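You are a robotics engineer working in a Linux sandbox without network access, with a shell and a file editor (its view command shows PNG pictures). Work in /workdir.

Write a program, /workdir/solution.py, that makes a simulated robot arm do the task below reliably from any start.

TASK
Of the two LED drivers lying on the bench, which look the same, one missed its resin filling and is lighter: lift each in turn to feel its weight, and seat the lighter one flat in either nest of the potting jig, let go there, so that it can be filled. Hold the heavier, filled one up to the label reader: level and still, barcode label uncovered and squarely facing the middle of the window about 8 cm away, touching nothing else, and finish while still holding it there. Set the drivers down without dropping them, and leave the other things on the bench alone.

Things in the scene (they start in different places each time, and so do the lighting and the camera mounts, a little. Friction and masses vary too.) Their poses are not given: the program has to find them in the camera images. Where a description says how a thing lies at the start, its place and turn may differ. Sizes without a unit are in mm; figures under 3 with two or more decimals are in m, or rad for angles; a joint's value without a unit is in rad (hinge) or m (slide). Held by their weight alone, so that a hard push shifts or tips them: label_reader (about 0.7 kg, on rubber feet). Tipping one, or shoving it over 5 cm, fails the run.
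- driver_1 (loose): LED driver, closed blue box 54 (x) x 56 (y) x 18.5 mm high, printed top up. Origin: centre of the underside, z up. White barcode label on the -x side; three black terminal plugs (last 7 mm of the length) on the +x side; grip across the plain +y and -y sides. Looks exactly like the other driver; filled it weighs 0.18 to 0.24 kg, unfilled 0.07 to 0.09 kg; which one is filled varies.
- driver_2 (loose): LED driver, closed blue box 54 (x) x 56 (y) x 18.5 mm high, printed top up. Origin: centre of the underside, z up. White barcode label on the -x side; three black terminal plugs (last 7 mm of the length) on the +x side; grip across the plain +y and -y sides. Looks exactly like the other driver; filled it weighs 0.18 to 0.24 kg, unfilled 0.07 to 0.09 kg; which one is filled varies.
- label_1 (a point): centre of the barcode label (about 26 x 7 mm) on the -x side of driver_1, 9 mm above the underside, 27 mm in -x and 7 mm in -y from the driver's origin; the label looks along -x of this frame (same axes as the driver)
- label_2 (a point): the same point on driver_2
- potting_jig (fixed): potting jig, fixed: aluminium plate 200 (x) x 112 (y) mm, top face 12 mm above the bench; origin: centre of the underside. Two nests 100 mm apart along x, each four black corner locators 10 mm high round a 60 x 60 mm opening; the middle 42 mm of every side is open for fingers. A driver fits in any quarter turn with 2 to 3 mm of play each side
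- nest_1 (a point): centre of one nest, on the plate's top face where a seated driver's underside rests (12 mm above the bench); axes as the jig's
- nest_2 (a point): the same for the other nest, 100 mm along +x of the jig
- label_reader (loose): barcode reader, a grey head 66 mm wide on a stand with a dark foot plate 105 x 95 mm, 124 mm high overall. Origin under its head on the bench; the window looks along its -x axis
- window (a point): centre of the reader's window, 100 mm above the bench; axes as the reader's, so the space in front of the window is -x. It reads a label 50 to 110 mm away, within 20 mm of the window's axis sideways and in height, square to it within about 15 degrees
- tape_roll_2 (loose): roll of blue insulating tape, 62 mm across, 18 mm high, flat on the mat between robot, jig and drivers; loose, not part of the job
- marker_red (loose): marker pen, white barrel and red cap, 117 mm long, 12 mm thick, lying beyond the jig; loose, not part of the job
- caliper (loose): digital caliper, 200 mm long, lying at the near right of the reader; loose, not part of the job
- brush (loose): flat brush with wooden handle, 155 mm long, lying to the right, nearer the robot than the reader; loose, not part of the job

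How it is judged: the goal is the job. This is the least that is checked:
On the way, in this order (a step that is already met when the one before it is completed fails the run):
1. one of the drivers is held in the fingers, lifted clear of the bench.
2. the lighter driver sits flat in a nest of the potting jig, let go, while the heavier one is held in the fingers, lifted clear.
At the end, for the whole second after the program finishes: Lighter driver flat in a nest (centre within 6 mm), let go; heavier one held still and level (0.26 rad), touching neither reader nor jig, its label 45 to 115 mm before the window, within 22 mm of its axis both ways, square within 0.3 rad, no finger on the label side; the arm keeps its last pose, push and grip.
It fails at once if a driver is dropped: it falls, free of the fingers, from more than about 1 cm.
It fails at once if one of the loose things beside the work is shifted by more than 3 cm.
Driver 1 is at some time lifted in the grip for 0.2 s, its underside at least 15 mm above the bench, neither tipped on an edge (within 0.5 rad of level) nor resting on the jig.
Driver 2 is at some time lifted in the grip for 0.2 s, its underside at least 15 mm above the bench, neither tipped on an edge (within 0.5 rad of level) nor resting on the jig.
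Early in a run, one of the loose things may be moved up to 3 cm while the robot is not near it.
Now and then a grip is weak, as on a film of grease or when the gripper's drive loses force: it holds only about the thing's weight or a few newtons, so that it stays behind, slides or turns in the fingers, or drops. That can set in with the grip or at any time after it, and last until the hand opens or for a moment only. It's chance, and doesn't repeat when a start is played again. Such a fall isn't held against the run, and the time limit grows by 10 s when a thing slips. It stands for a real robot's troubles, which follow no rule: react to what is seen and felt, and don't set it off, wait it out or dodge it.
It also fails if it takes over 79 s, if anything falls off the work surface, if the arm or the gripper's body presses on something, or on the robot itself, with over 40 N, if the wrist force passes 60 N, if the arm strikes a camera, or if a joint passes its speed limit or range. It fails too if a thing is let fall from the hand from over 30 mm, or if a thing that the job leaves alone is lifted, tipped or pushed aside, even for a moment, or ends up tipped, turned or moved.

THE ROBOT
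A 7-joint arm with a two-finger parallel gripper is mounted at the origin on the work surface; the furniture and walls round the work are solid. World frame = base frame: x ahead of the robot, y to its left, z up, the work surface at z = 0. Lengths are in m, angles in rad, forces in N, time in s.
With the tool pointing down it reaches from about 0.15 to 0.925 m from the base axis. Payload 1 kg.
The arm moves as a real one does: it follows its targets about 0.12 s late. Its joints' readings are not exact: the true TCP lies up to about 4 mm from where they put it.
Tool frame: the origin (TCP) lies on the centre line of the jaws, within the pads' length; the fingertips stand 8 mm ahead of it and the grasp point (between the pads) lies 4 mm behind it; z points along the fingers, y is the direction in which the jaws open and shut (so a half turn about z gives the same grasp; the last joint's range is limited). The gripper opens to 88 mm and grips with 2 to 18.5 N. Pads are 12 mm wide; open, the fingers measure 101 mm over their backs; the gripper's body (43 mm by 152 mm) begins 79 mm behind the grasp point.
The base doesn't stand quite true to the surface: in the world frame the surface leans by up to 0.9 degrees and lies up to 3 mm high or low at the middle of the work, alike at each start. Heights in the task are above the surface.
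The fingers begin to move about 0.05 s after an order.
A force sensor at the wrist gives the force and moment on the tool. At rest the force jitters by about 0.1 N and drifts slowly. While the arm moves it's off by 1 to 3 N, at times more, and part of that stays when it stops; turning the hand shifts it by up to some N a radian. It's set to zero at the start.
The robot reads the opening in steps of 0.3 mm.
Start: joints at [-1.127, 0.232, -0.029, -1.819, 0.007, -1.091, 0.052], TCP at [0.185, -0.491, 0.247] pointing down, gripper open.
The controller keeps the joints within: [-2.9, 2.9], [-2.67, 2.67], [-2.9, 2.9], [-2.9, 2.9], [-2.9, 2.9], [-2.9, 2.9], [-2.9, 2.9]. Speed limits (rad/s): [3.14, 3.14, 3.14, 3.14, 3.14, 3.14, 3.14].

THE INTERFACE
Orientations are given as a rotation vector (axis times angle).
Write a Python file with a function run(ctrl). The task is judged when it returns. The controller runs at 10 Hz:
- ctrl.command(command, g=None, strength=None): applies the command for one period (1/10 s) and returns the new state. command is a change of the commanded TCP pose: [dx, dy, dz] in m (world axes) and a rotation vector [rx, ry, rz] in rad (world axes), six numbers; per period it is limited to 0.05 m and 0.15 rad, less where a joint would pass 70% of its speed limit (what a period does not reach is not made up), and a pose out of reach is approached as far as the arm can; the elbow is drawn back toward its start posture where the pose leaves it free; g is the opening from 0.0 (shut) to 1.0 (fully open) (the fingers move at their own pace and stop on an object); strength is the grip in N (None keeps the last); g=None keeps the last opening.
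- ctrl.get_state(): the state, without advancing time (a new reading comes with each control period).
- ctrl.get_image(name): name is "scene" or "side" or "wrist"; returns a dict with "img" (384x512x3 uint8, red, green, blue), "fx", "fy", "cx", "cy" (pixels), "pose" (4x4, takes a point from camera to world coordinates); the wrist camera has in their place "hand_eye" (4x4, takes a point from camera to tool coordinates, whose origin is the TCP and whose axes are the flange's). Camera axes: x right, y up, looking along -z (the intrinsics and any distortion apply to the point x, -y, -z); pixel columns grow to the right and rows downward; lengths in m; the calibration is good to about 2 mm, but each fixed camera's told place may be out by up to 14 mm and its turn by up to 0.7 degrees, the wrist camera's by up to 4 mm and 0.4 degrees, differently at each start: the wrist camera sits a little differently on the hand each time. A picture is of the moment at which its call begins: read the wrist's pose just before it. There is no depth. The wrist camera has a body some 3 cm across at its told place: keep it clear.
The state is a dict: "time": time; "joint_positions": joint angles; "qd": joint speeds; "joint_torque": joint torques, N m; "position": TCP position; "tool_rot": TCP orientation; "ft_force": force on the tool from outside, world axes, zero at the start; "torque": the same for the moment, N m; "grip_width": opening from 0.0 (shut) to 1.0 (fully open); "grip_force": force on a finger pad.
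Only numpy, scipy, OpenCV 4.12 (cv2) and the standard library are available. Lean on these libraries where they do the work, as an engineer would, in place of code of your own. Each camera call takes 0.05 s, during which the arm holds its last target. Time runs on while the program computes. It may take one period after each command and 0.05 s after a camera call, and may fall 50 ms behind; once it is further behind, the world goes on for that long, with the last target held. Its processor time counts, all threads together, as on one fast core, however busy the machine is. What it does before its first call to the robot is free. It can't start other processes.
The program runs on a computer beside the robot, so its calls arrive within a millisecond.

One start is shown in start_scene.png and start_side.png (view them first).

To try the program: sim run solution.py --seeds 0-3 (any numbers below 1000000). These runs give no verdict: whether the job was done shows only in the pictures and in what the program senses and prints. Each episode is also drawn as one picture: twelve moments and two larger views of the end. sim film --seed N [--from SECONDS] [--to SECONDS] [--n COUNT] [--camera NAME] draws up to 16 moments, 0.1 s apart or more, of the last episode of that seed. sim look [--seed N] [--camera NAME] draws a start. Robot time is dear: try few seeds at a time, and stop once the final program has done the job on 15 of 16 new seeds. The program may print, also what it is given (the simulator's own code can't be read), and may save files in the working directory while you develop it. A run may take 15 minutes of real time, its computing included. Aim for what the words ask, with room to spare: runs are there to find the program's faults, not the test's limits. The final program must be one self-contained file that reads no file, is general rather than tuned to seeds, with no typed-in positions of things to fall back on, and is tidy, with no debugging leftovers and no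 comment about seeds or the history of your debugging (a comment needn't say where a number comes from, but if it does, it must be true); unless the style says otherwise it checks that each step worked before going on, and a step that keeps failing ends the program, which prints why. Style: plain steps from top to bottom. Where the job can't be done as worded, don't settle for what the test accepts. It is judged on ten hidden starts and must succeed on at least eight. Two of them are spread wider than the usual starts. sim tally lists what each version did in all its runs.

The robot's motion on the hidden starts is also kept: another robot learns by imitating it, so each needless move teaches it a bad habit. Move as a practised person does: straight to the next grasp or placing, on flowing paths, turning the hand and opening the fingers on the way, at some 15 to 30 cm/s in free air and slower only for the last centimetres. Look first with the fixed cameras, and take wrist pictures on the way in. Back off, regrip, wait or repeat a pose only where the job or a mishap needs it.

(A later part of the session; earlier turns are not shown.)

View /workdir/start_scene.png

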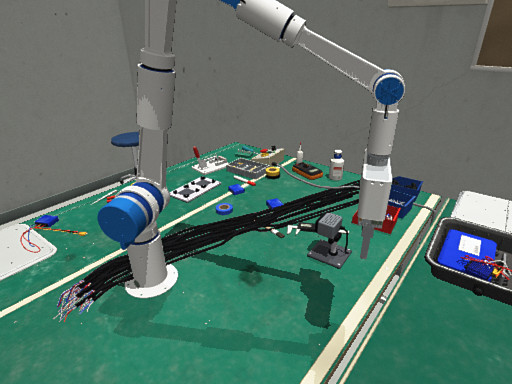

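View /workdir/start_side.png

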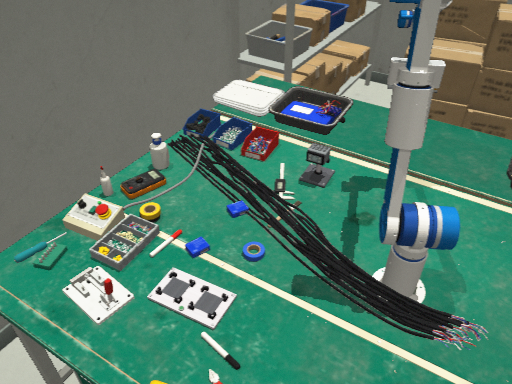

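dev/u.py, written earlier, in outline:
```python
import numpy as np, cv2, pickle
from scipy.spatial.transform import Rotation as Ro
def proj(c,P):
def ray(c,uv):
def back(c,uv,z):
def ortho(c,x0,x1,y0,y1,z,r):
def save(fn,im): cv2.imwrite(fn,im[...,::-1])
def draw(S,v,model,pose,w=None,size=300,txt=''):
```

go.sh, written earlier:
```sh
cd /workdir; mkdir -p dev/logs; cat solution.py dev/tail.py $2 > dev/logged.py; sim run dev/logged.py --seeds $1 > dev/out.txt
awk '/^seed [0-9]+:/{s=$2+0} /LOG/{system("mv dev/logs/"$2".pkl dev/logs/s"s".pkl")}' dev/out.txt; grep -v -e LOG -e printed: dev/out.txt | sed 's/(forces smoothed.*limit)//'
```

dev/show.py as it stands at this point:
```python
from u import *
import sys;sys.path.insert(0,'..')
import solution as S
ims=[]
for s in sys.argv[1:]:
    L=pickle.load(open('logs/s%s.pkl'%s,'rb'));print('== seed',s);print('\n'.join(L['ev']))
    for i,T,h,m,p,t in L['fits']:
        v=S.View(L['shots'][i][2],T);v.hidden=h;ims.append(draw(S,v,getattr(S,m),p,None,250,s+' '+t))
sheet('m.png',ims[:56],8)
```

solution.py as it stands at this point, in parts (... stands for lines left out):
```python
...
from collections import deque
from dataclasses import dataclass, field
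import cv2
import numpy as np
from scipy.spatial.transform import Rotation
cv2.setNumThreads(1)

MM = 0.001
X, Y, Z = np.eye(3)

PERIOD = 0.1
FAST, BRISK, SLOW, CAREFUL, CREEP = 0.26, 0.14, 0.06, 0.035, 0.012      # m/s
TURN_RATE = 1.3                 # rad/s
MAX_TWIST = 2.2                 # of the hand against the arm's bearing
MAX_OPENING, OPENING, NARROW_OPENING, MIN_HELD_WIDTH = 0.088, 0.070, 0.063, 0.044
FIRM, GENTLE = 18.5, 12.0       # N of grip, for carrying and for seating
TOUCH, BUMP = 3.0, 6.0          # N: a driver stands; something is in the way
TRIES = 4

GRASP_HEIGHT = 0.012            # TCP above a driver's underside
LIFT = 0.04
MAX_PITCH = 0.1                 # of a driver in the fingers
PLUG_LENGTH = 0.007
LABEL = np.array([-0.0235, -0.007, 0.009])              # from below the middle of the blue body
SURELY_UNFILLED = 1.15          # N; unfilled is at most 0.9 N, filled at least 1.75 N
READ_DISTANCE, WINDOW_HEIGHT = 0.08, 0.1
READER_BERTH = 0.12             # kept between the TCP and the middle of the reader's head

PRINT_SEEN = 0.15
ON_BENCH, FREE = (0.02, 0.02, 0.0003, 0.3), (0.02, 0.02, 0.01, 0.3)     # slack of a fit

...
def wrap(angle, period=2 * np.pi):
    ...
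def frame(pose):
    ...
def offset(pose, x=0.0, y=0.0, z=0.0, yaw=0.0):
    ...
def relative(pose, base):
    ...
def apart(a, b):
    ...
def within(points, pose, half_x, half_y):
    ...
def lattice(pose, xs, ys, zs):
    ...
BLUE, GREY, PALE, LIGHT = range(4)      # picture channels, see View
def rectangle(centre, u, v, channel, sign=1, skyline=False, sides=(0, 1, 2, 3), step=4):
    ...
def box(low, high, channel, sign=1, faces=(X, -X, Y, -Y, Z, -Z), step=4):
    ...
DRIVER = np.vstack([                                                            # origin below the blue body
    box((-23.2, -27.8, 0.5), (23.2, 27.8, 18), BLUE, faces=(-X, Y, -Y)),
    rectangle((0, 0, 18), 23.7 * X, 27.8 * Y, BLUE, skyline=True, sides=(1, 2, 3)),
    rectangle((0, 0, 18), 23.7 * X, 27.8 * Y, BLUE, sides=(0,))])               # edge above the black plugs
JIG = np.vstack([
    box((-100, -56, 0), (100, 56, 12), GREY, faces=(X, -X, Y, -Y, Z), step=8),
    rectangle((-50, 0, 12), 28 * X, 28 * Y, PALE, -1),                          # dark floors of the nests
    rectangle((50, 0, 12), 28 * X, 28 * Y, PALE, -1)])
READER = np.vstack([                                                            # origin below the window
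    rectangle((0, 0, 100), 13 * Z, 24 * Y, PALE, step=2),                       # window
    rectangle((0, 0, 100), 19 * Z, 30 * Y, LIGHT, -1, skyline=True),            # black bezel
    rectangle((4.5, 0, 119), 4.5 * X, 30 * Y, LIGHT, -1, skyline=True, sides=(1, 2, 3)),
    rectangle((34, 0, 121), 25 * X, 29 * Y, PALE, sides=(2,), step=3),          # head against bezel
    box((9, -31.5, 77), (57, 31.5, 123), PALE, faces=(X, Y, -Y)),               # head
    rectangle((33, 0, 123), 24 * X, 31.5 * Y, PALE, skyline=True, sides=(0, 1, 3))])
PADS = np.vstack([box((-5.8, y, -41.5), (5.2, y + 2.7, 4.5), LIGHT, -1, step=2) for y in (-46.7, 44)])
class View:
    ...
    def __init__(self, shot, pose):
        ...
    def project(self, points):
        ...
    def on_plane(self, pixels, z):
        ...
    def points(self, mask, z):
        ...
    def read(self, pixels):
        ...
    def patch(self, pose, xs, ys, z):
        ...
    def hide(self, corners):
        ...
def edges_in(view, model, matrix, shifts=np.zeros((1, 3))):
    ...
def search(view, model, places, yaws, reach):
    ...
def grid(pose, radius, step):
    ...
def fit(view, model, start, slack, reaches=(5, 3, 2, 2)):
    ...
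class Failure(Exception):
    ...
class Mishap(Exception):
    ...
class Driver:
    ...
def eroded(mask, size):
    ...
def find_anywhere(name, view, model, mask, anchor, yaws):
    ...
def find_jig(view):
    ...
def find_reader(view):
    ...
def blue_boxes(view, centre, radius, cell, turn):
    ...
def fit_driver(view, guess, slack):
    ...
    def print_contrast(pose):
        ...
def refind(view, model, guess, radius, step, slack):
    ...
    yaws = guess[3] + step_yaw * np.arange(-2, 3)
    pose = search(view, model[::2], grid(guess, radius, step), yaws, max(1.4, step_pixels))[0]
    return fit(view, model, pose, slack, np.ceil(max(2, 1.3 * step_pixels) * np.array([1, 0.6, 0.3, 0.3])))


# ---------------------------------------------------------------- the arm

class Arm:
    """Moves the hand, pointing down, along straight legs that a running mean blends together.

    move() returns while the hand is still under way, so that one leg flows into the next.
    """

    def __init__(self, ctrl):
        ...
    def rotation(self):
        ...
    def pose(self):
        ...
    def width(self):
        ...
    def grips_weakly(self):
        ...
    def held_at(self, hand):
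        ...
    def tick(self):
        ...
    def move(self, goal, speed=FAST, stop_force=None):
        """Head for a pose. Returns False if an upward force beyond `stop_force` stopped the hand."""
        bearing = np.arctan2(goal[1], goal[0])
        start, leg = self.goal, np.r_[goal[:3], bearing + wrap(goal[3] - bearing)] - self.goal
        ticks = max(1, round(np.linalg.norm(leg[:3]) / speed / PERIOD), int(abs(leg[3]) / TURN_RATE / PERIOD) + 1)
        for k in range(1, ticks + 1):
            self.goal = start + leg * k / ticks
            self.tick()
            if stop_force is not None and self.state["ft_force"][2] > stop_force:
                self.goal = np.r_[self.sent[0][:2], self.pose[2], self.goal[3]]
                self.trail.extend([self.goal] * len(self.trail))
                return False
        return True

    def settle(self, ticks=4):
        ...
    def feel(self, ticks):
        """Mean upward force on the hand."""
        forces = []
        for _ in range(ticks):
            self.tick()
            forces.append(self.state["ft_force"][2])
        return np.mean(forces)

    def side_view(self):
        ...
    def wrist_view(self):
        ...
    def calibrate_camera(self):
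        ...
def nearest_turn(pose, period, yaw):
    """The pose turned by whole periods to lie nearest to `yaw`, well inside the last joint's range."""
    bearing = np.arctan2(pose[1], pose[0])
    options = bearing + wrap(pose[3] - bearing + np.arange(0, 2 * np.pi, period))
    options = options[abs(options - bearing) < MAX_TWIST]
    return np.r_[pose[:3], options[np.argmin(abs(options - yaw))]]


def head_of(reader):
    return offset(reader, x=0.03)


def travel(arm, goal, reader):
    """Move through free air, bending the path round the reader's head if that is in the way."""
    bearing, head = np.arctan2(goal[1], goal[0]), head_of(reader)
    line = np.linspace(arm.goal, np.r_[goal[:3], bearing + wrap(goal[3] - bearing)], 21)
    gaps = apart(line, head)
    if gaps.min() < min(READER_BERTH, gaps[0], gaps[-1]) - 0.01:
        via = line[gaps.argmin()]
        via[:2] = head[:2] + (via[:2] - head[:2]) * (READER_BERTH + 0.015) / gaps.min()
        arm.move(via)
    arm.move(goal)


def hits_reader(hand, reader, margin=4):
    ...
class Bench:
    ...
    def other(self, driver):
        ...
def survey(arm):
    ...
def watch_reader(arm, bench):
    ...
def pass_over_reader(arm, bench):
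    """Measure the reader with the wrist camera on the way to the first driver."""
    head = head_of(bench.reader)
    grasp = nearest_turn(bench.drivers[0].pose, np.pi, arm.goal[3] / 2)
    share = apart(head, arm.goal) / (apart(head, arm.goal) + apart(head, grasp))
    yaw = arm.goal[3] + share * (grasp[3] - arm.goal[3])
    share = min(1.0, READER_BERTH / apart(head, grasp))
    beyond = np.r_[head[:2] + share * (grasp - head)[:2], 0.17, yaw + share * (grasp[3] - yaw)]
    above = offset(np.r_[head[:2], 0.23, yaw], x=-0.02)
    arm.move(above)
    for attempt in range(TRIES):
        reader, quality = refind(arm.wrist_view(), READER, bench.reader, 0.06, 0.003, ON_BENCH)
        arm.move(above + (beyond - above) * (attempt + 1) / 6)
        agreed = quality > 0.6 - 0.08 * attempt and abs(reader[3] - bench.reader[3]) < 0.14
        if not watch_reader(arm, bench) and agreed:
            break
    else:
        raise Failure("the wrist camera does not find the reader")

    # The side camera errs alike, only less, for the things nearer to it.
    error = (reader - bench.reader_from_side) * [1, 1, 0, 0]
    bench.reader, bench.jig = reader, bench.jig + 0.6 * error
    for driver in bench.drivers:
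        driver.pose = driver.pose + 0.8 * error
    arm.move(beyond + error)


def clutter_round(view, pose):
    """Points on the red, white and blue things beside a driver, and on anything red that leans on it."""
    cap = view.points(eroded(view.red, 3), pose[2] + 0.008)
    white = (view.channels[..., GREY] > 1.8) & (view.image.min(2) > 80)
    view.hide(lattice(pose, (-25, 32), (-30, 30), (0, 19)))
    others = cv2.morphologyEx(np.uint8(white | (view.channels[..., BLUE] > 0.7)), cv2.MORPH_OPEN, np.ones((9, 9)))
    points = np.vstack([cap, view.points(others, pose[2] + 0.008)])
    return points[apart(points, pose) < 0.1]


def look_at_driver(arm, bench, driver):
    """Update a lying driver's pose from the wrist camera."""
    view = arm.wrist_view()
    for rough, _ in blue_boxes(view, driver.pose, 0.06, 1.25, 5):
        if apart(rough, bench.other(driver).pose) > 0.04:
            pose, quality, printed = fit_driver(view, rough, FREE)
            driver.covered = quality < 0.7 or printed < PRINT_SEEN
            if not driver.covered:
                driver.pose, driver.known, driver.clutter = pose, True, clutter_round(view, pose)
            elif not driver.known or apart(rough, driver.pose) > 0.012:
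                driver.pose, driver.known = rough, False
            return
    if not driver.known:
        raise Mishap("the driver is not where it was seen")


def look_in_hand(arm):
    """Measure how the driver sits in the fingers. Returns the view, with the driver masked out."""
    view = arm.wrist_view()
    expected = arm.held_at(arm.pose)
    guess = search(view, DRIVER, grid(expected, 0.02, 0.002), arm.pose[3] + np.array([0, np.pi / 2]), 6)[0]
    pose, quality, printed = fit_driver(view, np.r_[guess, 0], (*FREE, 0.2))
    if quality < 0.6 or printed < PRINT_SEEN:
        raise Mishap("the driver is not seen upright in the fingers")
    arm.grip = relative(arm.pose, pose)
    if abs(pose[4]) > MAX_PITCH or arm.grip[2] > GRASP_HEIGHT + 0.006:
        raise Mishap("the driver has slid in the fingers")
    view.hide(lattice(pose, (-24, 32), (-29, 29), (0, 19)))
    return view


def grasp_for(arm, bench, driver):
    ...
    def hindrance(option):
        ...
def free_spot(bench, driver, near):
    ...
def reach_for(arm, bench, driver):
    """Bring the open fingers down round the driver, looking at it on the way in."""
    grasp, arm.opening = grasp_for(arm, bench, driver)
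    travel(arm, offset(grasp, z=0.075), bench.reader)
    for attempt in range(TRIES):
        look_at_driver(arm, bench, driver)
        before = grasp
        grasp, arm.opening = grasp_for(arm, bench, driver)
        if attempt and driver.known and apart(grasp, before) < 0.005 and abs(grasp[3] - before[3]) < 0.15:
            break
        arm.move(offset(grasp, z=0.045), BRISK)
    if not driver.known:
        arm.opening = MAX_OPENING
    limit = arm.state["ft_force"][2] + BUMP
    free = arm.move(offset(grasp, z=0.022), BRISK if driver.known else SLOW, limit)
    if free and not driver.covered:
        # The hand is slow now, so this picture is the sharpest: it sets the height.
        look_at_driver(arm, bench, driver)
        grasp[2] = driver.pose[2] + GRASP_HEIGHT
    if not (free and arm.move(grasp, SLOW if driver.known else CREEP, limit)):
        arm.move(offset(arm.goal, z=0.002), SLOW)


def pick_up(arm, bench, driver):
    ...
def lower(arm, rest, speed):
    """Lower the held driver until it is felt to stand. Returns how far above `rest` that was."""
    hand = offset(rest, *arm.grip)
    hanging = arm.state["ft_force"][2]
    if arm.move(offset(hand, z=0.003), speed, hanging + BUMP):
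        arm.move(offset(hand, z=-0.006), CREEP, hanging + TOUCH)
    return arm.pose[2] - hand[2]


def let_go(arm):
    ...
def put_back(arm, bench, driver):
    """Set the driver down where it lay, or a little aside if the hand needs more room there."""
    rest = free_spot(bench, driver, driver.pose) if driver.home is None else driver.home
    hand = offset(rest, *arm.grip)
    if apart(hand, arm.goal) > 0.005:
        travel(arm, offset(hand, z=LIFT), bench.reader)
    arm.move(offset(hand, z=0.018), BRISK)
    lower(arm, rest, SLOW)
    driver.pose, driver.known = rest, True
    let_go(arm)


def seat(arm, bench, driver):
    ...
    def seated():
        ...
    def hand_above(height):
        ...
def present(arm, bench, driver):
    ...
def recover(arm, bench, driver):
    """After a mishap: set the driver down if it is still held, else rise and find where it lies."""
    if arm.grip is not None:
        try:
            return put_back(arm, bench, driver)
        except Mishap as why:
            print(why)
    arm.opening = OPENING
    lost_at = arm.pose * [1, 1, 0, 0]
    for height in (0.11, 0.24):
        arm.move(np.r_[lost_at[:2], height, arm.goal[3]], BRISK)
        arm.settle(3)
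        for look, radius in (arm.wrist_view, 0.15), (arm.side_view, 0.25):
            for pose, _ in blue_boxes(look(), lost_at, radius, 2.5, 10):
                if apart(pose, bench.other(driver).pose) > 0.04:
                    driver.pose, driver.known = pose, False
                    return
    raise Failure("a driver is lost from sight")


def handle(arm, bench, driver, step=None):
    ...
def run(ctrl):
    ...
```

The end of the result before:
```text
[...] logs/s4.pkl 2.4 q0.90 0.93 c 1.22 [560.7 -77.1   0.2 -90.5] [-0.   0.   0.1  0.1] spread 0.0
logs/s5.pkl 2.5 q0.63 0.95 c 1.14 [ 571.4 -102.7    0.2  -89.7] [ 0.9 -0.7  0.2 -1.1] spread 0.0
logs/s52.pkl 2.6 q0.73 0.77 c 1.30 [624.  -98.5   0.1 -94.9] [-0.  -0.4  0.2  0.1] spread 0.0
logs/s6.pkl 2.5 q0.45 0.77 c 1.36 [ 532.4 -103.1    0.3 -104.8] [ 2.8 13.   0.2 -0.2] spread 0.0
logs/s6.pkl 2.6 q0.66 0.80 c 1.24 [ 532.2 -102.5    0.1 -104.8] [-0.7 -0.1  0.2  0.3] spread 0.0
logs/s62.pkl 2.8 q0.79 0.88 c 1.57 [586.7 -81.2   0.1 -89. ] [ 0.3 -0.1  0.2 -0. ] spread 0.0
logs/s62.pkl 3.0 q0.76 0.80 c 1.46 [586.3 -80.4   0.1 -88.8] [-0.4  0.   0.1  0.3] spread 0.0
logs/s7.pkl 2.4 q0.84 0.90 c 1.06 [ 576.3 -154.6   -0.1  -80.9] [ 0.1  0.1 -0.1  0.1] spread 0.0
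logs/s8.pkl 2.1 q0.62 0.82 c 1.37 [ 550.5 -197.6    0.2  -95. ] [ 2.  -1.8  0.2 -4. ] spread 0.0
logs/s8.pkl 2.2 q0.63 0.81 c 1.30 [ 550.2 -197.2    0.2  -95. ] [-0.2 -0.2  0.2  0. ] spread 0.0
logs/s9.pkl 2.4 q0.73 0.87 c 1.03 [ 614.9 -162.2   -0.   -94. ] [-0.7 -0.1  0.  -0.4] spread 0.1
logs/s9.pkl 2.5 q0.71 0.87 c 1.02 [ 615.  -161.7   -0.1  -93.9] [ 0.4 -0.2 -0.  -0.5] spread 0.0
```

```bash
cd /workdir; python3 - <<'E'
s=open('solution.py').read()
def rep(a,b):
    global s
    assert a in s,a
    s=s.replace(a,b)
rep("PADS = ","""READER_TOP = np.vstack([                                                        # the same, seen from above
    rectangle((4.5, 0, 119), 4.5 * X, 30 * Y, LIGHT, -1, skyline=True, sides=(1, 2, 3), step=5),
    rectangle((34, 0, 121), 25 * X, 29 * Y, LIGHT, sides=(2,), step=1.2),
    rectangle((33, 0, 122), 24 * X, 31.5 * Y, PALE, sides=(0, 1, 3), step=2)])
PADS = """)
rep("refind(arm.wrist_view(), READER,","refind(arm.wrist_view(), READER_TOP,")
rep("quality > 0.6 - 0.08 * attempt and","quality > 0.5 and")
rep("SURELY_UNFILLED = 1.15","SURELY_UNFILLED = 1.25")
a=s.index("def look_at_driver(");b=s.index("def look_in_hand(")
s=s[:a]+'''def look_at_driver(arm, bench, driver, slow=False):
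    """Update a lying driver's pose from the wrist camera."""
    view = arm.wrist_view()
    found = (pose for pose, _ in blue_boxes(view, driver.pose, 0.06, 1.25, 5))
    rough = next((pose for pose in found if apart(pose, bench.other(driver).pose) > 0.04), None)
    if rough is None:
        if driver.known and driver.covered:
            return
        raise Mishap("the driver is not where it was seen")
    pose, quality, printed = fit_driver(view, rough, FREE)
    driver.covered = quality < 0.7 or printed < PRINT_SEEN
    if driver.covered:
        if not driver.known or apart(rough, driver.pose) > 0.012:
            driver.pose, driver.known = rough, False
        return
    # Its size in the picture gives its height, but only a sharp picture gives it to the millimetre.
    if not (slow and quality > 0.78) and abs(pose[2] - driver.pose[2]) < 0.011:
        pose[:3] = view.on_plane(view.project(pose[None, :3]), driver.pose[2])[0]
    pose[2] = max(pose[2], LOWEST_BENCH)
    driver.pose, driver.known, driver.clutter = pose, True, clutter_round(view, pose)


'''+s[b:]
rep("""    if free and not driver.covered:
        # The hand is slow now, so this picture is the sharpest: it sets the height.
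        look_at_driver(arm, bench, driver)
""","""    if free and driver.known:
        look_at_driver(arm, bench, driver, slow=True)
""")
rep("""    look_at_driver(arm, bench, driver)
    if apart(driver.pose, rest)""","""    look_at_driver(arm, bench, driver, slow=True)
    if apart(driver.pose, rest)""")
rep("LIFT = 0.04\n","LOWEST_BENCH = -0.005           # a driver that seems to lie lower is misjudged\nLIFT = 0.04\n")
rep("beside a driver, and on anything red that leans on it.","beside a driver.")
open('solution.py','w').write(s)
E
cd dev; cat > inj.py <<'E'
_tick=Arm.tick;ST=dict(n=None,left=0)
def tick(self):
    if ST['n'] is not None:
        ST['n']-=1
        if ST['n']==0: ST['left']=2;print('INJECT',self.pose.round(3))
    o=self.opening
    if ST['left']: ST['left']-=1;self.opening=.060
    try: _tick(self)
    finally: self.opening=o
Arm.tick=tick
def arm_it(name,n):
    o=globals()[name];done=[]
    def w(*a):
        if not done: done.append(1);ST['n']=n
        return o(*a)
    globals()[name]=w
arm_it('seat',10);arm_it('present',12)
E
bash go.sh 12-14 dev/inj.py; python3 show.py 12 13 14 | grep -v side
```

```text
seed 12: ran (36.87 s, 0.42 s of it while the program computed)
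  peaks : {'wrist_N': 11.32, 'joint_speed': 0.25}
    lifted a driver of 0.220 kg
    lifted a driver of 0.056 kg
    INJECT [ 0.534  0.254  0.062 -0.049]
    the driver slipped out of the fingers
    the driver has slid in the fingers
    the grip is weak
    INJECT [ 0.426 -0.059  0.104 -1.439]
    the driver is not seen upright in the fingers
    the driver slipped out of the fingers
    done: the lighter driver is in its nest, the heavier one is before the reader
seed 13: ran (34.67 s, 0.27 s of it while the program computed)
  peaks : {'wrist_N': 6.25, 'joint_speed': 0.42}
    lifted a driver of 0.071 kg
    INJECT [ 0.536  0.231  0.062 -0.29 ]
    the driver slipped out of the fingers
    the driver has slid in the fingers
    the grip is weak
    lifted a driver of 0.183 kg
    INJECT [ 0.552 -0.034  0.091  1.244]
    the driver slipped out of the fingers
    done: the lighter driver is in its nest, the heavier one is before the reader
seed 14: ran (30.62 s, 0.37 s of it while the program computed)
  peaks : {'wrist_N': 7.18, 'joint_speed': 0.41}
    lifted a driver of 0.079 kg
    INJECT [ 0.411  0.156  0.066 -1.707]
    the driver has slid in the fingers
    the driver slipped out of the fingers
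    lifted a driver of 0.222 kg
    INJECT [ 0.502 -0.027  0.095  1.348]
    the driver slipped out of the fingers
    done: the lighter driver is in its nest, the heavier one is before the reader
seed 12 drawn, picture: /workdir/pics/film_28_12.png
seed 13 drawn, picture: /workdir/pics/film_28_13.png
seed 14 drawn, picture: /workdir/pics/film_28_14.png
3 run
== seed 12
0.0 cam 1.8 -0.7 -1.8 survey 464.6 293.4 -0.0 -3.1 ; 443.2 -138.8 -0.0 -82.1 ; 606.4 -62.7 -0.0 -70.0 ; 608.9 109.8 -0.0 0.0
2.1   wrist READER 440.5 -144.4 0.3 -83.8 | 0.87
3.1   wrist DRIVER 606.0 -69.9 -2.5 110.5 | 0.73 1.21
3.3   wrist DRIVER 605.5 -70.2 -1.8 109.7 | 0.70 1.16
3.6   wrist DRIVER 605.7 -70.6 -1.0 109.5 | 0.73 1.12
6.2   wrist DRIVER 606.3 -70.7 38.9 109.4 0.9 | 0.86 1.00
6.2 grip -0.4 0.0 14.2 -178.9 w 55.5 F 18.5
6.2 END pick_up 605.9 -70.9 -0.0 109.5 W 2.15
7.3 lower -0.1
7.8 END put_back 605.6 -70.7 -2.0 109.4 W 2.15
8.8   wrist DRIVER 608.9 102.1 -0.2 -3.5 | 0.81 0.12
9.0   wrist DRIVER 606.9 102.2 -2.4 177.1 | 0.83 0.73
9.3   wrist DRIVER 606.9 102.2 -1.7 177.0 | 0.91 0.74
11.9   wrist DRIVER 607.5 101.8 38.7 177.1 0.3 | 0.88 0.73
11.9 grip -0.5 0.1 12.8 -179.9 w 55.9 F 18.5
11.9 END pick_up 606.9 102.2 -1.7 177.0 W 0.55
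12.8   wrist DRIVER 546.6 226.8 47.1 177.0 0.1 | 0.89 0.73
12.8 grip -0.6 0.1 13.0 -179.9 w 55.9 F 18.5
12.8   wrist JIG 462.5 289.8 -3.1 -4.1 | 0.90
14.2 END recover 516.7 270.1 0.0 -10.0 W 0.55
14.3   wrist DRIVER 521.8 270.6 17.1 171.7 | 0.88 0.65
14.5   wrist DRIVER 522.0 270.7 17.1 171.6 | 0.89 0.63
14.7   wrist DRIVER 521.5 270.9 15.2 171.7 | 0.84 0.56
16.3   wrist DRIVER 521.3 269.4 35.1 171.3 11.6 | 0.90 0.74
17.7 lower 6.0
18.2 END put_back 607.1 101.7 -2.1 177.1 W 0.55
18.2 END recover 607.1 101.7 -2.1 177.1 W 0.55
18.3   wrist DRIVER 606.8 102.1 -1.9 177.8 | 0.91 0.73
18.6   wrist DRIVER 606.8 102.2 -1.9 177.9 | 0.91 0.73
18.8   wrist DRIVER 606.8 102.2 -1.9 177.8 | 0.91 0.74
20.4   wrist DRIVER 605.5 101.5 15.1 177.9 0.4 | 0.89 0.70
20.4 grip -0.1 0.1 12.9 180.0 w 55.9 F 18.5
20.4 END pick_up 606.8 102.2 -1.9 177.8 W 0.55
21.2   wrist DRIVER 545.9 225.9 45.6 176.6 0.4 | 0.89 0.71
21.2 grip -0.1 0.1 13.1 180.0 w 55.9 F 18.5
21.2   wrist JIG 462.6 289.7 -3.0 -4.1 | 0.87
21.8   wrist DRIVER 515.8 285.5 31.3 176.0 -0.2 | 0.89 0.74
21.8 grip -0.2 0.0 13.2 -180.0 w 55.9 F 18.5
21.8   wrist JIG 462.2 289.1 -0.8 -4.6 | 0.81
22.9 lower -0.4
23.4   wrist DRIVER 516.2 284.5 11.1 175.4 | 0.91 0.72
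23.4 END seat 516.2 284.5 11.1 175.4 W 0.55
25.0   wrist DRIVER 604.7 -70.5 -3.5 109.8 | 0.95 1.02
25.2   wrist DRIVER 606.1 -70.4 -1.5 109.7 | 0.77 1.13
25.5   wrist DRIVER 606.5 -70.8 -1.3 109.7 | 0.73 1.15
27.7   wrist DRIVER 604.6 -70.8 15.9 109.5 0.9 | 0.81 1.03
27.7 grip 0.1 0.0 12.5 -179.8 w 55.9 F 18.5
27.7 END pick_up 606.4 -70.6 -2.0 109.7 W 2.15
29.2   wrist DRIVER 431.1 -74.6 90.3 191.9 -1.6 | 0.21 1.01
29.9 END recover 441.5 -113.9 0.0 -90.0 W 2.15
30.1   wrist DRIVER 440.6 -114.6 1.2 95.9 | 0.56 1.66
30.4   wrist DRIVER 440.4 -114.5 -1.6 95.7 | 0.47 2.11
30.5   wrist DRIVER 440.7 -114.3 -1.6 96.5 | 0.39 2.32
30.7   wrist DRIVER 441.0 -108.4 3.0 96.1 | 0.46 0.81
34.4   wrist DRIVER 442.1 -115.3 50.2 95.6 0.4 | 0.84 1.08
34.4 grip 0.9 0.0 12.5 179.4 w 55.9 F 18.5
34.4 END pick_up 441.5 -113.9 0.0 -85.0 W 2.15
35.5   wrist DRIVER 423.5 -59.1 91.9 97.1 0.9 | 0.84 1.09
35.5 grip 1.0 0.0 12.3 179.5 w 55.9 F 18.5
35.5 END present 441.5 -113.9 0.0 -85.0 W 2.15
== seed 13
0.0 cam 0.6 1.6 -1.3 survey 464.4 307.3 -0.0 -4.8 ; 534.0 -171.2 -0.0 -104.4 ; 546.7 60.5 -0.0 -50.0 ; 501.7 173.0 -0.0 70.0
2.1   wrist READER 541.7 -202.3 0.1 -106.7 | 0.90
2.2   wrist READER 541.4 -201.5 0.0 -107.0 | 0.89
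3.4   wrist DRIVER 559.8 61.1 2.1 -45.7 | 0.80 1.19
3.6   wrist DRIVER 557.8 63.0 -1.4 134.7 | 0.92 0.72
3.9   wrist DRIVER 557.8 63.1 -0.8 134.5 | 0.91 0.71
6.5   wrist DRIVER 557.7 63.0 39.2 134.6 -0.8 | 0.88 0.75
6.5 grip -1.2 0.0 13.1 -180.0 w 55.9 F 18.5
6.5 END pick_up 557.8 63.1 -0.8 134.5 W 0.70
7.5   wrist DRIVER 535.8 231.2 50.8 163.3 4.3 | 0.83 0.51
7.5 grip 0.0 0.0 11.5 -179.9 w 55.9 F 18.5
7.5   wrist JIG 474.2 312.2 -2.5 -6.0 | 0.92
8.8 END recover 526.8 233.3 0.0 -20.0 W 0.70
9.1   wrist DRIVER 527.0 230.2 0.2 158.0 | 0.80 0.73
10.4   wrist DRIVER 529.3 230.2 1.5 157.5 | 0.81 0.66
10.6   wrist DRIVER 529.8 229.7 0.6 157.4 | 0.73 0.69
12.2   wrist DRIVER 527.4 231.7 25.2 155.6 -8.5 | 0.61 0.67
13.7 lower 3.5
14.2 END put_back 557.3 63.0 -1.5 134.6 W 0.70
14.2 END recover 557.3 63.0 -1.5 134.6 W 0.70
15.5   wrist DRIVER 562.0 62.8 -1.4 135.1 | 0.88 0.71
15.8   wrist DRIVER 562.2 63.1 -1.3 135.1 | 0.84 0.72
16.0   wrist DRIVER 562.2 63.1 -1.2 135.1 | 0.91 0.71
18.3   wrist DRIVER 560.8 62.5 16.8 134.8 -0.4 | 0.88 0.71
18.3 grip -0.2 0.1 12.6 -179.8 w 55.9 F 18.5
18.3 END pick_up 562.2 63.1 -1.2 135.1 W 0.70
19.2   wrist DRIVER 537.6 235.8 47.1 162.6 -3.1 | 0.82 0.80
19.2 grip -0.8 0.0 13.3 -179.8 w 55.9 F 18.5
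19.2   wrist JIG 474.0 312.5 -2.6 -6.1 | 0.92
19.8   wrist DRIVER 527.0 306.5 31.4 174.0 -1.4 | 0.89 0.69
19.8 grip -0.5 -0.0 13.1 -179.8 w 55.9 F 18.5
19.8   wrist JIG 473.1 311.7 -1.1 -6.0 | 0.82
20.9 lower -0.2
21.4   wrist DRIVER 527.4 305.8 11.2 174.2 | 0.91 0.66
21.4 END seat 527.4 305.8 11.2 174.2 W 0.70
22.6   wrist DRIVER 510.7 175.2 -0.1 65.5 | 0.96 0.64
22.9   wrist DRIVER 511.0 174.8 -0.4 65.5 | 0.98 0.63
23.1   wrist DRIVER 511.0 174.6 -0.5 65.5 | 0.98 0.55
25.8   wrist DRIVER 511.2 174.6 39.9 65.5 -0.2 | 0.97 0.54
25.8 grip -0.1 -0.2 12.7 0.0 w 55.9 F 18.5
25.8 END pick_up 511.0 174.6 -0.5 65.5 W 1.80
27.8 END recover 555.2 -119.3 0.0 60.0 W 1.80
28.0   wrist DRIVER 553.0 -122.4 -1.0 57.2 | 0.36 0.54
28.3   wrist DRIVER 552.8 -123.1 -1.5 56.1 | 0.32 0.49
28.4   wrist DRIVER 553.1 -122.1 0.1 57.3 | 0.34 0.44
28.6   wrist DRIVER 554.0 -120.8 0.2 58.1 | 0.35 0.30
32.3   wrist DRIVER 555.3 -120.3 49.3 58.2 -0.5 | 0.97 0.79
32.3 grip -1.9 -0.2 13.4 1.8 w 55.9 F 18.5
32.3 END pick_up 553.9 -121.8 0.0 60.0 W 1.80
33.3   wrist DRIVER 565.1 -100.7 91.2 73.3 -0.3 | 0.94 0.71
33.3 grip -1.8 -0.2 13.5 1.5 w 55.9 F 18.5
33.3 END present 553.9 -121.8 0.0 60.0 W 1.80
== seed 14
0.0 cam -1.0 0.5 0.0 survey 451.4 258.8 -0.0 -0.0 ; 480.3 -133.6 -0.0 -89.4 ; 443.4 -12.4 -0.0 70.0 ; 565.9 45.1 -0.0 20.0
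2.3   wrist READER 474.0 -138.5 0.1 -90.8 | 0.86
3.2   wrist DRIVER 436.4 -10.3 1.2 70.5 | 0.64 0.91
3.4   wrist DRIVER 436.2 -11.2 2.4 70.8 | 0.66 1.07
3.6   wrist DRIVER 436.0 -11.6 2.7 70.9 | 0.60 1.03
3.7   wrist DRIVER 436.0 -11.4 2.1 70.8 | 0.60 1.00
8.4   wrist DRIVER 436.0 -10.6 55.2 70.7 0.8 | 0.83 0.93
8.4 grip 0.0 0.0 12.4 179.3 w 55.9 F 18.5
8.4 END pick_up 435.8 -10.1 -0.0 70.0 W 0.77
9.5   wrist DRIVER 407.7 181.8 45.0 85.0 -0.1 | 0.90 0.79
10.6 END recover 399.0 164.2 0.0 70.0 W 0.77
13.0   wrist DRIVER 398.4 161.3 1.5 73.7 | 0.96 0.77
13.2   wrist DRIVER 398.5 161.0 1.4 73.8 | 0.98 0.72
13.5   wrist DRIVER 398.6 160.8 1.2 73.9 | 0.98 0.68
14.9   wrist DRIVER 398.6 161.2 19.2 73.9 0.2 | 0.96 0.62
14.9 grip -1.2 -0.2 12.7 -0.1 w 55.9 F 18.5
14.9 END pick_up 398.6 160.8 1.2 73.9 W 0.77
15.4   wrist DRIVER 399.2 193.2 45.5 79.6 0.2 | 0.97 0.61
15.4 grip -1.1 -0.2 12.9 -0.1 w 55.9 F 18.5
15.4   wrist JIG 446.2 257.4 0.6 -1.5 | 0.90
15.9   wrist DRIVER 395.7 254.7 34.2 89.0 0.2 | 0.97 0.68
15.9 grip -1.1 -0.2 13.2 -0.1 w 55.9 F 18.5
15.9   wrist JIG 445.2 257.3 -0.0 -1.3 | 0.89
17.0 lower 0.4
17.5   wrist DRIVER 395.4 254.7 12.6 88.7 | 0.98 0.65
17.5 END seat 395.4 254.7 12.6 88.7 W 0.77
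18.6   wrist DRIVER 558.8 41.0 -2.7 19.2 | 1.00 0.82
18.8   wrist DRIVER 559.5 42.3 -1.1 19.5 | 0.98 0.89
19.1   wrist DRIVER 560.0 42.5 -0.6 19.4 | 0.98 0.92
21.7   wrist DRIVER 560.6 42.4 39.8 19.5 0.4 | 0.97 0.80
21.7 grip -0.2 -0.2 12.3 -0.0 w 55.9 F 18.5
21.7 END pick_up 560.0 42.5 -0.6 19.4 W 2.18
23.7 END recover 509.0 -77.8 0.0 -90.0 W 2.18
24.0   wrist DRIVER 508.8 -79.5 -9.2 -12.0 | 0.40 0.74
24.2   wrist DRIVER 504.6 -76.3 -5.9 -2.0 | 0.46 0.72
24.4   wrist DRIVER 504.8 -77.3 -8.2 -1.5 | 0.37 0.91
24.5   wrist DRIVER 504.9 -76.8 -7.0 -2.7 | 0.45 0.92
28.3   wrist DRIVER 509.4 -78.0 49.8 88.9 -0.3 | 0.84 0.78
28.3 grip -0.3 -0.2 13.0 1.1 w 55.9 F 18.5
28.3 END pick_up 509.0 -77.8 0.0 -90.0 W 2.18
29.3   wrist DRIVER 490.2 -40.8 91.8 89.2 -0.2 | 0.89 0.77
29.3 grip -0.3 -0.1 13.0 1.0 w 55.9 F 18.5
29.3 END present 509.0 -77.8 0.0 -90.0 W 2.18
```

```bash
cd /workdir; python3 - <<'E'
s=open('solution.py').read()
def rep(a,b):
    global s
    assert a in s,a
    s=s.replace(a,b)
rep("driver.covered = quality < 0.7","driver.covered = quality < 0.6")
rep("    arm.opening = OPENING\n    lost_at","    arm.opening = np.clip(arm.width + 0.008, OPENING, MAX_OPENING)\n    lost_at")
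rep("""    hand = offset(rest, *arm.grip)
    if apart(hand""","""    hand = nearest_turn(offset(rest, *arm.grip), np.pi, arm.goal[3])
    rest = arm.held_at(hand)
    if apart(hand""")
rep('"""Mean upward force on the hand."""','"""Median upward force on the hand."""');rep("return np.mean(forces)","return np.median(forces)")
rep("""        bearing = np.arctan2(goal[1], goal[0])
        start, leg = self.goal, np.r_[goal[:3], bearing + wrap(goal[3] - bearing)] - self.goal
        ticks = max(1, round(np.linalg.norm(leg[:3]) / speed / PERIOD), int(abs(leg[3]) / TURN_RATE / PERIOD) + 1)
""","""        start, leg = self.goal, unwound(goal) - self.goal
        turn = max(abs(leg[3]), abs(twist(goal) - twist(start)))
        ticks = max(round(np.linalg.norm(leg[:3]) / speed / PERIOD), int(turn / TURN_RATE / PERIOD) + 1)
""")
rep("class Arm:",'''def twist(hand):
    """The hand's yaw against the arm's bearing, which is what the last joint has to turn."""
    return wrap(hand[3] - np.arctan2(hand[1], hand[0]))


def unwound(hand):
    """The same pose with the yaw that the last joint can get to."""
    return np.r_[hand[:3], np.arctan2(hand[1], hand[0]) + twist(hand)]


class Arm:''')
a=s.index("    bearing = np.arctan2(pose[1], pose[0])");b=s.index("\n\ndef head_of")
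s=s[:a]+'''    options = [unwound(offset(pose, yaw=turn)) for turn in np.arange(0, 2 * np.pi, period)]
    return min((hand for hand in options if abs(twist(hand)) < MAX_TWIST), key=lambda hand: abs(hand[3] - yaw))
'''+s[b:]
rep("""    bearing, head = np.arctan2(goal[1], goal[0]), head_of(reader)
    line = np.linspace(arm.goal, np.r_[goal[:3], bearing + wrap(goal[3] - bearing)], 21)
""","""    head, line = head_of(reader), np.linspace(arm.goal, unwound(goal), 21)
""")
rep("TURN_RATE = 1.3","TURN_RATE = 1.4")
open('solution.py','w').write(s)
E
cd dev; cat > audit.py <<'E'
_present=present
def present(arm,bench,driver):
    _present(arm,bench,driver);t=arm.state['time']
    arm.settle(10);look_in_hand(arm);lab=offset(arm.held_at(arm.pose),*LABEL,yaw=np.pi)
    arm.move(np.r_[arm.goal[:2],.24,arm.goal[3]]);arm.move(offset(np.r_[head_of(bench.reader)[:2],.26,arm.goal[3]],x=-.06));arm.settle(6)
    r,q=refind(look_in_hand(arm),READER_TOP,bench.reader,.04,.003,ON_BENCH)
    print('AUDIT t %.1f label in reader frame'%t,(relative(lab,r)*[1e3,1e3,1e3,57.3]).round(1),'q %.2f'%q);arm.side_view()
E
for s in 16 30 34 46 25 42; do bash go.sh $s dev/audit.py | grep -v -e drawn -e "^1 run"; done; cat > df.py <<'E'
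from u import *
import sys
ims=[]
for s in sys.argv[1:]:
    L=pickle.load(open('logs/s%s.pkl'%s,'rb'));v=[r['img'][150:340,120:310] for n,st,r in L['shots'] if n=='side']
    for im in (v[0],v[-1],np.clip(2*cv2.absdiff(v[0],v[-1]).astype(int),0,255).astype(np.uint8)):
        im=cv2.resize(im,(333,333),interpolation=cv2.INTER_CUBIC);cv2.putText(im,s,(2,20),0,.7,(255,255,0),2);ims.append(im)
sheet('m2.png',ims,6)
E
python3 df.py 16 30 34 46 25 42 52 26; python3 show.py 16 30 34 46 25 42 | grep -e == -e lower -e grip | tr '\n' ';' | sed 's/ w [0-9.]* F [0-9.]*//g;s/==/\n/g'
```

View /workdir/dev/m2.png

```text
seed 16: ran (24.62 s, 0.33 s of it while the program computed)
  peaks : {'wrist_N': 7.6, 'joint_speed': 0.37}
    lifted a driver of 0.262 kg
    lifted a driver of 0.096 kg
    AUDIT t 20.7 label in reader frame [-7.820e+01 -1.000e-01  1.005e+02  4.000e-01] q 0.94
    done: the lighter driver is in its nest, the heavier one is before the reader
seed 30: ran (26.27 s, 0.28 s of it while the program computed)
  peaks : {'wrist_N': 12.59, 'joint_speed': 0.45}
    lifted a driver of 0.072 kg
    lifted a driver of 0.198 kg
    a finger covers the label
    the grip is weak
    AUDIT t 22.0 label in reader frame [-84.5  -0.5 100.5   1.1] q 0.93
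    done: the lighter driver is in its nest, the heavier one is before the reader
seed 34: ran (25.22 s, 0.33 s of it while the program computed)
  peaks : {'wrist_N': 4.17, 'joint_speed': 0.31}
    the grip is weak
    lifted a driver of 0.225 kg
    lifted a driver of 0.099 kg
    AUDIT t 21.3 label in reader frame [-77.8   1.3 100.2  -0. ] q 0.98
    done: the lighter driver is in its nest, the heavier one is before the reader
seed 46: ran (24.3 s, 0.3 s of it while the program computed)
  peaks : {'wrist_N': 7.42, 'joint_speed': 0.44}
    lifted a driver of 0.260 kg
    lifted a driver of 0.069 kg
    AUDIT t 20.0 label in reader frame [-77.7  -0.   99.7   0.5] q 0.94
    done: the lighter driver is in its nest, the heavier one is before the reader
seed 25: ran (20.79 s, 0.29 s of it while the program computed)
  peaks : {'wrist_N': 8.25, 'joint_speed': 0.44}
    lifted a driver of 0.100 kg
    lifted a driver of 0.196 kg
    AUDIT t 16.5 label in reader frame [-79.7  -0.6 100.8   0.7] q 0.85
    done: the lighter driver is in its nest, the heavier one is before the reader
seed 42: ran (18.92 s, 0.32 s of it while the program computed)
  peaks : {'wrist_N': 7.12, 'joint_speed': 0.18}
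    lifted a driver of 0.082 kg
    lifted a driver of 0.208 kg
    AUDIT t 15.0 label in reader frame [-78.2   1.3 100.5  -0.3] q 0.85
    done: the lighter driver is in its nest, the heavier one is before the reader

 seed 16;7.0 grip -0.7 0.0 12.8 -179.9;8.0 lower -0.1;12.8 grip -0.4 0.1 12.9 179.8;13.9 grip -0.6 0.1 13.1 179.8;14.4 grip -0.7 -0.0 13.3 179.8;15.6 lower -0.5;19.0 grip -0.2 -0.1 12.8 -179.8;20.7 grip -0.1 -0.1 12.6 -179.9;21.8 grip -0.1 -0.1 12.6 -179.9;23.2 grip -0.2 -0.0 12.8 -179.8;
 seed 30;6.2 grip 2.0 -0.2 13.6 -0.5;7.2 grip 2.1 -0.1 13.7 -0.4;7.8 grip 2.4 -0.1 14.2 -0.4;8.9 lower 0.1;14.4 grip 2.7 -1.3 14.6 -90.0;15.3 lower 3.4;19.7 grip -1.2 -0.3 12.1 -0.0;22.0 grip -1.2 -0.4 11.9 -0.1;23.0 grip -1.2 -0.4 11.9 -0.1;24.9 grip -1.1 -0.2 12.4 -0.1;
 seed 34;7.0 grip -0.2 0.0 14.2 180.0;7.8 lower 2.2;12.7 grip -0.0 -0.2 12.8 -0.2;13.4 grip 0.3 -0.1 13.2 -0.2;13.9 grip 0.4 -0.1 13.5 -0.2;15.1 lower -0.9;19.3 grip 0.2 0.0 12.5 -179.8;21.3 grip 0.2 -0.0 12.5 -179.8;22.4 grip 0.2 -0.0 12.5 -179.8;23.8 grip 0.1 -0.1 12.7 -179.7;
 seed 46;6.2 grip 0.3 -0.2 12.5 -0.2;7.3 lower -0.0;11.7 grip 0.1 -0.2 12.4 0.0;12.4 grip 0.1 -0.2 12.3 -0.0;13.0 grip 0.2 -0.1 12.7 -0.0;14.2 lower 0.2;18.0 grip 0.1 -0.3 12.8 0.1;20.0 grip 0.4 -0.2 13.3 0.1;21.1 grip 0.4 -0.2 13.3 0.1;22.9 grip 0.6 -0.1 13.6 0.1;
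 seed 25;6.2 grip 0.4 -0.2 13.4 0.0;7.5 grip 0.1 -0.4 13.0 0.1;8.1 grip 0.8 -0.1 13.9 0.0;9.1 lower 1.0;13.7 grip 0.3 -0.1 12.5 -0.2;16.5 grip -0.1 -0.2 11.9 -0.1;17.5 grip -0.1 -0.2 12.0 -0.1;19.4 grip 0.0 -0.2 12.1 -0.1;
 seed 42;6.5 grip -0.1 -0.2 12.8 -0.1;7.5 grip 0.2 -0.1 13.2 0.0;8.0 grip 0.5 -0.0 13.6 0.0;9.1 lower 0.8;13.5 grip -0.6 -0.1 12.3 -179.9;15.0 grip -0.5 -0.1 12.2 -179.9;16.1 grip -0.5 -0.1 12.2 -179.9;17.5 grip -0.5 -0.1 12.1 -179.9;
```

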